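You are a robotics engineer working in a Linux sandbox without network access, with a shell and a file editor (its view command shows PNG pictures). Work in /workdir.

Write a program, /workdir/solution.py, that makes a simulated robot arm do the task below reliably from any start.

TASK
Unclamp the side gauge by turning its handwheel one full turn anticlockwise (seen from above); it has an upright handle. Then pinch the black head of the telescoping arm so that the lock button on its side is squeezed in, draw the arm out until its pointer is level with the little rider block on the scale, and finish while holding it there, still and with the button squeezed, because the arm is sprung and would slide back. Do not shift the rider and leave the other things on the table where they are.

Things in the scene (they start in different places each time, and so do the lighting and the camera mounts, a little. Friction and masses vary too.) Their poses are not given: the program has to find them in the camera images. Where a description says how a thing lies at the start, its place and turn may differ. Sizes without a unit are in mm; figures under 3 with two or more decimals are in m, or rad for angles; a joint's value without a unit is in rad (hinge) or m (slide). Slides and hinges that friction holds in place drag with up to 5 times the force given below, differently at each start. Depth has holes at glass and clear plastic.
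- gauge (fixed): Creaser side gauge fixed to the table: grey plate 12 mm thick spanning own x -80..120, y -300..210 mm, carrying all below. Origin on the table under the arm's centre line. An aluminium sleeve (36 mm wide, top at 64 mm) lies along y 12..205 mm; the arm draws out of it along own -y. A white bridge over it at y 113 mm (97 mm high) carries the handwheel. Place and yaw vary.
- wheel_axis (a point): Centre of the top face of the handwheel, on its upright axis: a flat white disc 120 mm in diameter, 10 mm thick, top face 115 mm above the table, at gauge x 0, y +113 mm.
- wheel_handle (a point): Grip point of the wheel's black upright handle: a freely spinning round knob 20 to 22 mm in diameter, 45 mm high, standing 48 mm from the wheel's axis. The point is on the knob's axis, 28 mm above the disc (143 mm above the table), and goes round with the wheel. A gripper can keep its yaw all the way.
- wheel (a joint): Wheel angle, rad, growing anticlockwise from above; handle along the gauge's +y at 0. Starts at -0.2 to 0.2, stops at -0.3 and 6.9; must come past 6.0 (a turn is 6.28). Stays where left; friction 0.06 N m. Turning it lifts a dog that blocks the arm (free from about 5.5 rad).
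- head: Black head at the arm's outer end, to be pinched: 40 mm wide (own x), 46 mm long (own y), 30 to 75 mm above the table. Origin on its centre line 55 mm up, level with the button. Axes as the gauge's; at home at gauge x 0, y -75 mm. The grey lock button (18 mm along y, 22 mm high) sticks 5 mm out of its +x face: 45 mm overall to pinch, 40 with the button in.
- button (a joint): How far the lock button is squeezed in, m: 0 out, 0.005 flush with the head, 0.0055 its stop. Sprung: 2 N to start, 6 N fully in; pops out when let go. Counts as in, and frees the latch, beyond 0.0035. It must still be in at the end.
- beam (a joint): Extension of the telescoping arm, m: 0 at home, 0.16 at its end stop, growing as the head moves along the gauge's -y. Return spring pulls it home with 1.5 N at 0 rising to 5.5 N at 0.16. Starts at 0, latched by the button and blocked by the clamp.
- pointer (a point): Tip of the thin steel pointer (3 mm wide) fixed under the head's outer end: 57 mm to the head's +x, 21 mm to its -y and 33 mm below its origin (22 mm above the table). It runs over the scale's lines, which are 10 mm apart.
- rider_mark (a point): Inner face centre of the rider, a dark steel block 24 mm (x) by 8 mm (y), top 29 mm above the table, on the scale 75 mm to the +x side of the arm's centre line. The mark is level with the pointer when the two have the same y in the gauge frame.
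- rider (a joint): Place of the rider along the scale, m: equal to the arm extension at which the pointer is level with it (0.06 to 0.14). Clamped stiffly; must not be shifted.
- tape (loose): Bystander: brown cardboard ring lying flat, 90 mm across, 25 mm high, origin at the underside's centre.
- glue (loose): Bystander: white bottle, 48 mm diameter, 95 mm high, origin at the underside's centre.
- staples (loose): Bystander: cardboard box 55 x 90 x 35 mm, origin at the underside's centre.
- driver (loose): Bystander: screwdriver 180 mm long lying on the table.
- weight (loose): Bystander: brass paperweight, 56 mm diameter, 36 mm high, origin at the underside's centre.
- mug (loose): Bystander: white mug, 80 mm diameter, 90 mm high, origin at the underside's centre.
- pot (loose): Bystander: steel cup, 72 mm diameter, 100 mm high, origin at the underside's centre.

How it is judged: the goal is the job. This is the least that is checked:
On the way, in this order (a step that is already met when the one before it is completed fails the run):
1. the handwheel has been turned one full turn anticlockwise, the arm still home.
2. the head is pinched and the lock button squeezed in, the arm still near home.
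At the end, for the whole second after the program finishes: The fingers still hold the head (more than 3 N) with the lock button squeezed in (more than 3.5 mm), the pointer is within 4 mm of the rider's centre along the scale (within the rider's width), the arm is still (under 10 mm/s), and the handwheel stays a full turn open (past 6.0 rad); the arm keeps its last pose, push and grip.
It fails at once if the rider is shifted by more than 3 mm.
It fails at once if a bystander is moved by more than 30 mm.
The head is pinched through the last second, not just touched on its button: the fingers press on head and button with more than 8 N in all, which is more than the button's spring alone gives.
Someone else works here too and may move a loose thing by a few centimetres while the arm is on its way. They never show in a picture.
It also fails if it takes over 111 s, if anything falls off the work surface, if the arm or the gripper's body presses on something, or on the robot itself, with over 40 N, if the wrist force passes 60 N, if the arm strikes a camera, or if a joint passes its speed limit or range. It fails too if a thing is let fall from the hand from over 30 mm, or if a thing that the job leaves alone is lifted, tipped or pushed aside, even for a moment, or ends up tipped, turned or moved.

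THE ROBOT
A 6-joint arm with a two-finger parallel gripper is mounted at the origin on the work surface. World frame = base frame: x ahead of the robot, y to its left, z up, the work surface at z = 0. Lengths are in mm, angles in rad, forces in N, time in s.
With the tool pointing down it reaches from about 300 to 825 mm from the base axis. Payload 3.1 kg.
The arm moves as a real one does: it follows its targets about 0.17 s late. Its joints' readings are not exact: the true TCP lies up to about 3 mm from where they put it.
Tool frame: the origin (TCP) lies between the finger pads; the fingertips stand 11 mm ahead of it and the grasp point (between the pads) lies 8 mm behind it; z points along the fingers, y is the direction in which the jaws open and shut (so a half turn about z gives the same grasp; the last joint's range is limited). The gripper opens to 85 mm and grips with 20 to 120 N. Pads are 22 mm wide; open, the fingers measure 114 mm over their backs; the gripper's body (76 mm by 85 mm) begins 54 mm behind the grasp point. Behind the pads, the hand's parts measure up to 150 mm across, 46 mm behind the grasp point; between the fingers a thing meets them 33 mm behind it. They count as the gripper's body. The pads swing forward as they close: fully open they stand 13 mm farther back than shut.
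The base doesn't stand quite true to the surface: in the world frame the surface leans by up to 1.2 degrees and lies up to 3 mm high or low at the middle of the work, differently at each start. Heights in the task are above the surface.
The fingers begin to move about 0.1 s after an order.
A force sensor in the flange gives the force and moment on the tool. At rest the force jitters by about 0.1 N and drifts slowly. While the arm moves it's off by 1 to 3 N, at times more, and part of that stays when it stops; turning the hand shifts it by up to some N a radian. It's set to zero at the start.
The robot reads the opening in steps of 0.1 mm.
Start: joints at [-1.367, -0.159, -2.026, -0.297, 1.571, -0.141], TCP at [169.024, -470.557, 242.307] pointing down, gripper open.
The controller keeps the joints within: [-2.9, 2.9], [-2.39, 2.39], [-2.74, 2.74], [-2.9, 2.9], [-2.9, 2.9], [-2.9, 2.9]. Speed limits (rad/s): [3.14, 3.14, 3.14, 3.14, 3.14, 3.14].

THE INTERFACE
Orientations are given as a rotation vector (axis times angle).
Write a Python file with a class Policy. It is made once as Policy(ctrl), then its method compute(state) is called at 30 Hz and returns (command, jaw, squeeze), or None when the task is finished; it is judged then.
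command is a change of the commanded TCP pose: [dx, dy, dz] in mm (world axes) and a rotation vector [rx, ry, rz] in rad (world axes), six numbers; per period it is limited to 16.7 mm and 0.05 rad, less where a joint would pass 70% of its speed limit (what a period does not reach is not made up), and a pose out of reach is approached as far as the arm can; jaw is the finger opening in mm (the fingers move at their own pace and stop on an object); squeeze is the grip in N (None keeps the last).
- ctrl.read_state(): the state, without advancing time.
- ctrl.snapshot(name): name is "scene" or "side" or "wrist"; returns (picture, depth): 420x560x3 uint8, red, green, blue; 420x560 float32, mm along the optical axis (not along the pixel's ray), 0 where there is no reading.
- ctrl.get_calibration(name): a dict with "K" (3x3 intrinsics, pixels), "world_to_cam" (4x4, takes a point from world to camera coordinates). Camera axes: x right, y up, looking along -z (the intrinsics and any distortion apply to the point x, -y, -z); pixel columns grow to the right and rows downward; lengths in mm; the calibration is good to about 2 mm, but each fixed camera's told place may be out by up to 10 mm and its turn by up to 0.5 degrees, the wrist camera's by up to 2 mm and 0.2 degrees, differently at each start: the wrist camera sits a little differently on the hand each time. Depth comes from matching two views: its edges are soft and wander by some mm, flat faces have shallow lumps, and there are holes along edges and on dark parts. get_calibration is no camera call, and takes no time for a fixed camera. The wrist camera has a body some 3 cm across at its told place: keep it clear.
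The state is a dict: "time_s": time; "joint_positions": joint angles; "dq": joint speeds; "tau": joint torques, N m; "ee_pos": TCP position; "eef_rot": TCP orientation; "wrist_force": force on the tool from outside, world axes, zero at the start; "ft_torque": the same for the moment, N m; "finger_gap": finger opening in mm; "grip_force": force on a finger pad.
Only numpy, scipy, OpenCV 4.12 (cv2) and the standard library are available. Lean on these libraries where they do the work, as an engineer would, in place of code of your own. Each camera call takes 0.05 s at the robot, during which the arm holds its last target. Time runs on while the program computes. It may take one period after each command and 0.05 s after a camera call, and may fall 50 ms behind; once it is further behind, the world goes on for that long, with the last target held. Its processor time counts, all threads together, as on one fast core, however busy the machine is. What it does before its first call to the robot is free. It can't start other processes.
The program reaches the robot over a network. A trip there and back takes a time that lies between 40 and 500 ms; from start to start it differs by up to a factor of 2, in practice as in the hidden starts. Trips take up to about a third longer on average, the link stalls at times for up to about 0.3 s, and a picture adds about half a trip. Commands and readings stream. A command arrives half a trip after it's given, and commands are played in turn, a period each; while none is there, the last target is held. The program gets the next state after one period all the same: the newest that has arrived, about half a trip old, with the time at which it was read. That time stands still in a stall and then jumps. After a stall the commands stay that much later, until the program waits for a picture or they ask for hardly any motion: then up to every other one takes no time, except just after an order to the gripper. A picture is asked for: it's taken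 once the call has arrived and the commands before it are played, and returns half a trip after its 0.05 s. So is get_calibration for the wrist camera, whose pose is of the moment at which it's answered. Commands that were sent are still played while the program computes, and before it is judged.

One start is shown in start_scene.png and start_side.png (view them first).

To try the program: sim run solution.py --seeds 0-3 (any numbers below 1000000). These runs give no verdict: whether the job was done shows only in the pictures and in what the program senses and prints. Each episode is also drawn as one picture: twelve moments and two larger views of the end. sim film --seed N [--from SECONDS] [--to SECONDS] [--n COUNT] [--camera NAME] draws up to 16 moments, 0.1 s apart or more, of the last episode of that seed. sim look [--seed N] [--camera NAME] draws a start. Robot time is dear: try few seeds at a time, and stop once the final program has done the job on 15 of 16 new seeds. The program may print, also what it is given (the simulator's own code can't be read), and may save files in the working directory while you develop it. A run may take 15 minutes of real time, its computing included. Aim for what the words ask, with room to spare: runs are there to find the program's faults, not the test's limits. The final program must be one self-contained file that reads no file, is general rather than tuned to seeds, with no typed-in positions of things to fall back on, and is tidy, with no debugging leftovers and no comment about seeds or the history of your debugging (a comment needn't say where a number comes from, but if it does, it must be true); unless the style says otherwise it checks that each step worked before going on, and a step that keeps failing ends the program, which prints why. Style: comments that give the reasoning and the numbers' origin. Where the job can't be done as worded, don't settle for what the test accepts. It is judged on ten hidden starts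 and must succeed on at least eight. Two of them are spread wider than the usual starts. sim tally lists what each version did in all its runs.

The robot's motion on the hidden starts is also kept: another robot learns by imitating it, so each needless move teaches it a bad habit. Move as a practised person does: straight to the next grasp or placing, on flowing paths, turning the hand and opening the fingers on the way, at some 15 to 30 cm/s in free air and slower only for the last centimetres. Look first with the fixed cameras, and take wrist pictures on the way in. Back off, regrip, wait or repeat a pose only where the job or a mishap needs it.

View /workdir/start_scene.png

View /workdir/start_side.png

```bash
cd /workdir; ls -la; sim --help; sim run --help; sim look --help; sim film --help; nproc; python3 -c "import matplotlib; print('mpl')"
```

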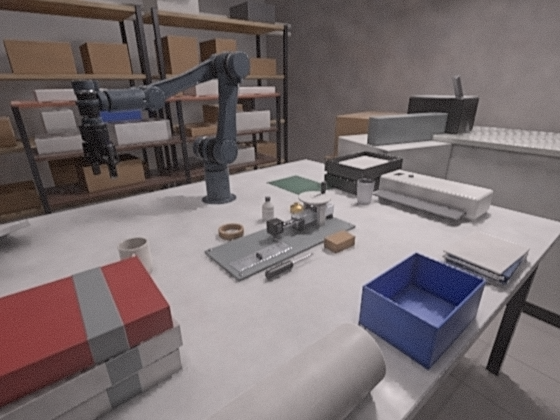

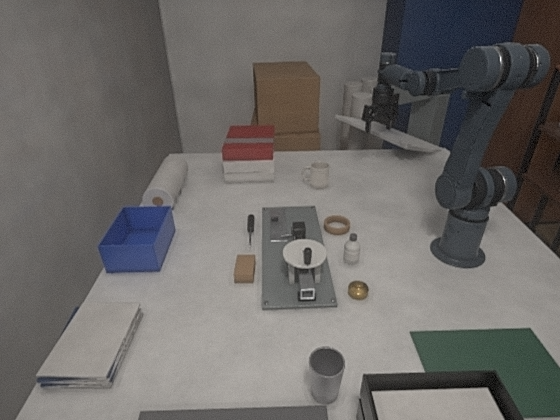

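```text
total 700
drwxr-xr-x  3 agent agent   4096 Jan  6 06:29 .
drwxr-xr-x 23 root  root    4096 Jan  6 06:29 ..
drwxr-xr-x  2 agent agent   4096 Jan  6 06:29 pics
-rw-r--r--  1 agent agent 361692 Jan  1  1970 start_scene.png
-rw-r--r--  1 agent agent 339850 Jan  1  1970 start_side.png
usage: sim [-h] {run,look,film,tally} ...

positional arguments:
  {run,look,film,tally}

options:
  -h, --help            show this help message and exit
usage: sim run [-h] [--seeds SEEDS] [--film] program

positional arguments:
  program

options:
  -h, --help     show this help message and exit
  --seeds SEEDS
  --film
usage: sim look [-h] [--seed SEED] [--camera CAMERA]

options:
  -h, --help       show this help message and exit
  --seed SEED
  --camera CAMERA
usage: sim film [-h] [--seed SEED] [--from START] [--to STOP] [--n N]
                [--camera CAMERA]

options:
  -h, --help       show this help message and exit
  --seed SEED
  --from START
  --to STOP
  --n N
  --camera CAMERA
4
Traceback (most recent call last):
  File "<string>", line 1, in <module>
    import matplotlib; print('mpl')
    ^^^^^^^^^^^^^^^^^
ModuleNotFoundError: No module named 'matplotlib'
```

```bash
cd /workdir; mkdir -p dev data; cat > dev/grab.py <<'E'
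import numpy as np, pickle, time, os
class Policy:
    def __init__(s, ctrl):
        s.c=ctrl
    def compute(s, st):
        d={'st':st}
        for n in ['scene','side','wrist']:
            t=s.c.read_state()['time_s']
            d[n]=s.c.snapshot(n)+(s.c.get_calibration(n),)
            print(n,t,s.c.read_state()['time_s'],d[n][2])
        print(st)
        k=0
        while os.path.exists(f'/workdir/data/g{k}.pkl'): k+=1
        pickle.dump(d,open(f'/workdir/data/g{k}.pkl','wb'))
        return None
E
time sim run dev/grab.py --seeds 0-3; ls data pics; sim tally
```

```text
seed 0: ran (2.72 s)
  peaks (forces smoothed over 0.04 s; joint_speed as a share of its limit): {'wrist_N': 0.06, 'joint_speed': 0.0}
  printed:
    scene 0.0 0.2667 {'K': array([[308.24427354,   0.        , 277.50520503],
           [  0.        , 308.24427354, 207.95793715],
           [  0.        ,   0.        ,   1.        ]]), 'world_to_cam': array([[ 6.34822036e-01,  7.72563468e-01,  1.21107723e-02,
            -3.00431974e+02],
           [-3.13527623e-01,  2.43239306e-01,  9.17897091e-01,
             7.56826020e+01],
           [ 7.06187944e-01, -5.86498362e-01,  3.96633659e-01,
            -1.44405917e+03],
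           [ 0.00000000e+00,  0.00000000e+00,  0.00000000e+00,
             1.00000000e+00]])}
    side 0.2667 0.6917 {'K': array([[376.22449126,   0.        , 281.7113507 ],
           [  0.        , 376.22449126, 213.97046655],
           [  0.        ,   0.        ,   1.        ]]), 'world_to_cam': array([[-9.99041206e-01,  3.81343064e-02,  2.15045197e-02,
             5.40019518e+02],
           [-2.77411923e-03, -5.45351658e-01,  8.38202764e-01,
            -1.17383642e+02],
           [ 4.36918065e-02,  8.37339443e-01,  5.44934567e-01,
            -1.17584116e+03],
           [ 0.00000000e+00,  0.00000000e+00,  0.00000000e+00,
             1.00000000e+00]])}
    wrist 0.6917 1.3083 {'K': array([[315.46607321,   0.        , 277.88706227],
           [  0.        , 315.46607321, 207.7493414 ],
           [  0.        ,   0.        ,   1.        ]]), 'world_to_cam': array([[-9.40339512e-01, -3.40225259e-01, -2.89421063e-03,
             1.18786145e+01],
           [ 3.22105663e-01, -8.87454963e-01, -3.29653805e-01,
            -4.29064325e+02],
           [ 1.09588069e-01, -3.10918739e-01,  9.44097449e-01,
            -5.39928355e+02],
           [ 0.00000000e+00,  0.00000000e+00,  0.00000000e+00,
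             1.00000000e+00]])}
    {'time_s': 0.0, 'joint_positions': array([-1.36460474, -0.15317604, -2.02653068, -0.28905469,  1.57254364,
           -0.14100497]), 'dq': array([ 0.00128327, -0.0006935 ,  0.00010047, -0.00093221, -0.00141627,
           -0.00020652]), 'tau': array([-7.22964060e-02, -1.38648044e+01,  2.76632981e+01, -4.62750105e+00,
           -1.98281086e-03,  3.24683735e-03]), 'ee_pos': array([ 170.15963919, -468.30710603,  237.84930743]), 'eef_rot': array([-2.56312062,  1.79831144,  0.01355767]), 'wrist_force': array([0., 0., 0.]), 'ft_torque': array([-3.09023476e-05, -4.34805904e-04,  2.63018613e-04]), 'grip_force': 0.0, 'finger_gap': 85.43199999999999}
seed 1: ran (2.65 s)
  peaks (forces smoothed over 0.04 s; joint_speed as a share of its limit): {'wrist_N': 0.08, 'joint_speed': 0.0}
  printed:
    scene 0.0 0.2583 {'K': array([[308.24427354,   0.        , 277.50520503],
           [  0.        , 308.24427354, 207.95793715],
           [  0.        ,   0.        ,   1.        ]]), 'world_to_cam': array([[ 6.48387906e-01,  7.61309010e-01, -1.30898311e-03,
            -3.14641639e+02],
           [-2.73053302e-01,  2.34156991e-01,  9.33066127e-01,
             6.49525845e+01],
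           [ 7.10658158e-01, -6.04631371e-01,  3.59702500e-01,
            -1.44159508e+03],
           [ 0.00000000e+00,  0.00000000e+00,  0.00000000e+00,
             1.00000000e+00]])}
    side 0.2583 0.6417 {'K': array([[376.22449126,   0.        , 281.7113507 ],
           [  0.        , 376.22449126, 213.97046655],
           [  0.        ,   0.        ,   1.        ]]), 'world_to_cam': array([[-9.97747975e-01,  6.70722446e-02, -5.40551139e-04,
             5.39188029e+02],
           [-3.66125574e-02, -5.37850325e-01,  8.42244946e-01,
            -9.39146008e+01],
           [ 5.62005234e-02,  8.40367980e-01,  5.39094759e-01,
            -1.20113796e+03],
           [ 0.00000000e+00,  0.00000000e+00,  0.00000000e+00,
             1.00000000e+00]])}
    wrist 0.6417 1.25 {'K': array([[315.46607321,   0.        , 277.88706227],
           [  0.        , 315.46607321, 207.7493414 ],
           [  0.        ,   0.        ,   1.        ]]), 'world_to_cam': array([[-9.42671028e-01, -3.33717930e-01,  1.91726350e-03,
             9.90981209e+00],
           [ 3.14276321e-01, -8.89656484e-01, -3.31272900e-01,
            -4.26521655e+02],
           [ 1.12257412e-01, -3.11678814e-01,  9.43533036e-01,
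            -5.38970665e+02],
           [ 0.00000000e+00,  0.00000000e+00,  0.00000000e+00,
             1.00000000e+00]])}
    {'time_s': 0.0, 'joint_positions': array([-1.37158024, -0.15849282, -2.03289889, -0.28928344,  1.56753932,
           -0.14099828]), 'dq': array([-0.00213732, -0.00057854, -0.00144326, -0.00061175,  0.00127024,
            0.00117863]), 'tau': array([ 2.57073156e-01, -2.35330825e+01,  1.82242917e+01, -4.42979403e+00,
            2.10793442e-02,  7.66442262e-03]), 'ee_pos': array([ 165.3922241 , -467.67104084,  237.04530984]), 'eef_rot': array([-2.5593183 ,  1.80894213,  0.01983239]), 'wrist_force': array([0., 0., 0.]), 'ft_torque': array([0.00503965, 0.00335957, 0.00189899]), 'grip_force': 0.0, 'finger_gap': 85.43199999999999}
seed 2: ran (2.78 s)
  peaks (forces smoothed over 0.04 s; joint_speed as a share of its limit): {'wrist_N': 0.03, 'joint_speed': 0.0}
  printed:
    scene 0.0 0.3 {'K': array([[308.24427354,   0.        , 277.50520503],
           [  0.        , 308.24427354, 207.95793715],
           [  0.        ,   0.        ,   1.        ]]), 'world_to_cam': array([[ 6.24769304e-01,  7.80774361e-01, -7.39695960e-03,
            -2.89606171e+02],
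           [-3.03645156e-01,  2.51680342e-01,  9.18943211e-01,
             8.96531035e+01],
           [ 7.19348967e-01, -5.71881459e-01,  3.94320505e-01,
            -1.44878453e+03],
           [ 0.00000000e+00,  0.00000000e+00,  0.00000000e+00,
             1.00000000e+00]])}
    side 0.3 0.7083 {'K': array([[376.22449126,   0.        , 281.7113507 ],
           [  0.        , 376.22449126, 213.97046655],
           [  0.        ,   0.        ,   1.        ]]), 'world_to_cam': array([[-9.99614169e-01,  2.77236178e-02, -1.70703941e-03,
             5.60336285e+02],
           [-1.69902785e-02, -5.61675950e-01,  8.27182844e-01,
            -1.07121763e+02],
           [ 2.19736981e-02,  8.26892695e-01,  5.61930270e-01,
            -1.20148926e+03],
           [ 0.00000000e+00,  0.00000000e+00,  0.00000000e+00,
             1.00000000e+00]])}
    wrist 0.7083 1.35 {'K': array([[315.46607321,   0.        , 277.88706227],
           [  0.        , 315.46607321, 207.7493414 ],
           [  0.        ,   0.        ,   1.        ]]), 'world_to_cam': array([[-9.40271975e-01, -3.40400110e-01, -4.04707415e-03,
             1.26909481e+01],
           [ 3.22535027e-01, -8.86995034e-01, -3.30470825e-01,
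            -4.27030367e+02],
           [ 1.08902570e-01, -3.12037778e-01,  9.43807531e-01,
            -5.38694300e+02],
           [ 0.00000000e+00,  0.00000000e+00,  0.00000000e+00,
             1.00000000e+00]])}
    {'time_s': 0.0, 'joint_positions': array([-1.36440268, -0.15848851, -2.03289682, -0.28928574,  1.57355814,
           -0.14099652]), 'dq': array([-0.00012395, -0.00185046,  0.00089521,  0.00036083,  0.00138071,
           -0.00130058]), 'tau': array([-1.48625125e-01, -2.32728952e+01,  1.82647279e+01, -4.43891996e+00,
           -4.70420187e-03, -6.11250015e-03]), 'ee_pos': array([ 170.04984884, -466.19985704,  237.04446245]), 'eef_rot': array([-2.56222224,  1.7973263 ,  0.01340806]), 'wrist_force': array([0., 0., 0.]), 'ft_torque': array([-7.73643096e-05,  7.32150702e-04,  5.52110050e-04]), 'grip_force': 0.0, 'finger_gap': 85.43199999999999}
seed 3: ran (3.24 s)
  peaks (forces smoothed over 0.04 s; joint_speed as a share of its limit): {'wrist_N': 0.05, 'joint_speed': 0.0}
  printed:
    scene 0.0 0.3583 {'K': array([[308.24427354,   0.        , 277.50520503],
           [  0.        , 308.24427354, 207.95793715],
           [  0.        ,   0.        ,   1.        ]]), 'world_to_cam': array([[ 6.28646942e-01,  7.77619602e-01,  1.05250266e-02,
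            -2.92270522e+02],
           [-3.28818943e-01,  2.53512237e-01,  9.09730536e-01,
             1.12300560e+02],
           [ 7.04756075e-01, -5.75360148e-01,  4.15065749e-01,
            -1.45021205e+03],
           [ 0.00000000e+00,  0.00000000e+00,  0.00000000e+00,
             1.00000000e+00]])}
    side 0.3583 0.9 {'K': array([[376.22449126,   0.        , 281.7113507 ],
           [  0.        , 376.22449126, 213.97046655],
           [  0.        ,   0.        ,   1.        ]]), 'world_to_cam': array([[-9.99062730e-01,  4.12768106e-02, -1.30340129e-02,
             5.25913430e+02],
           [-3.24068409e-02, -5.13633036e-01,  8.57397749e-01,
            -1.21524728e+02],
           [ 2.86959449e-02,  8.57016528e-01,  5.14489275e-01,
            -1.18514550e+03],
           [ 0.00000000e+00,  0.00000000e+00,  0.00000000e+00,
             1.00000000e+00]])}
    wrist 0.9 1.7917 {'K': array([[315.46607321,   0.        , 277.88706227],
           [  0.        , 315.46607321, 207.7493414 ],
           [  0.        ,   0.        ,   1.        ]]), 'world_to_cam': array([[-9.39577146e-01, -3.42302960e-01, -4.84461000e-03,
             1.30596681e+01],
           [ 3.24586619e-01, -8.86271914e-01, -3.30402210e-01,
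            -4.27076008e+02],
           [ 1.08804013e-01, -3.12010861e-01,  9.43827797e-01,
            -5.38656342e+02],
           [ 0.00000000e+00,  0.00000000e+00,  0.00000000e+00,
             1.00000000e+00]])}
    {'time_s': 0.0, 'joint_positions': array([-1.36236493, -0.15848315, -2.03292018, -0.28926486,  1.57436525,
           -0.14099979]), 'dq': array([-0.00144423, -0.00018103, -0.00011   ,  0.00045389, -0.00078458,
           -0.00083021]), 'tau': array([-3.14052435e-01, -2.35701380e+01,  1.82505980e+01, -4.43514602e+00,
           -1.45478444e-02, -1.36054017e-03]), 'ee_pos': array([ 171.17184474, -465.80324865,  237.02540686]), 'eef_rot': array([-2.56354887,  1.79436746,  0.0126186 ]), 'wrist_force': array([0., 0., 0.]), 'ft_torque': array([-0.00396743,  0.00062141,  0.00302448]), 'grip_force': 0.0, 'finger_gap': 85.43199999999999}
4 run
data:
g0.pkl
g1.pkl
g2.pkl
g3.pkl

pics:
version 1, dev/grab.py: 4 runs, on seeds 0-3; peak wrist force 0 N, highest fall 0 mm, largest shift of a thing to be left alone 0 mm
The program as it stands hasn't run.

real	0m4.994s
user	0m0.017s
sys	0m0.009s
```

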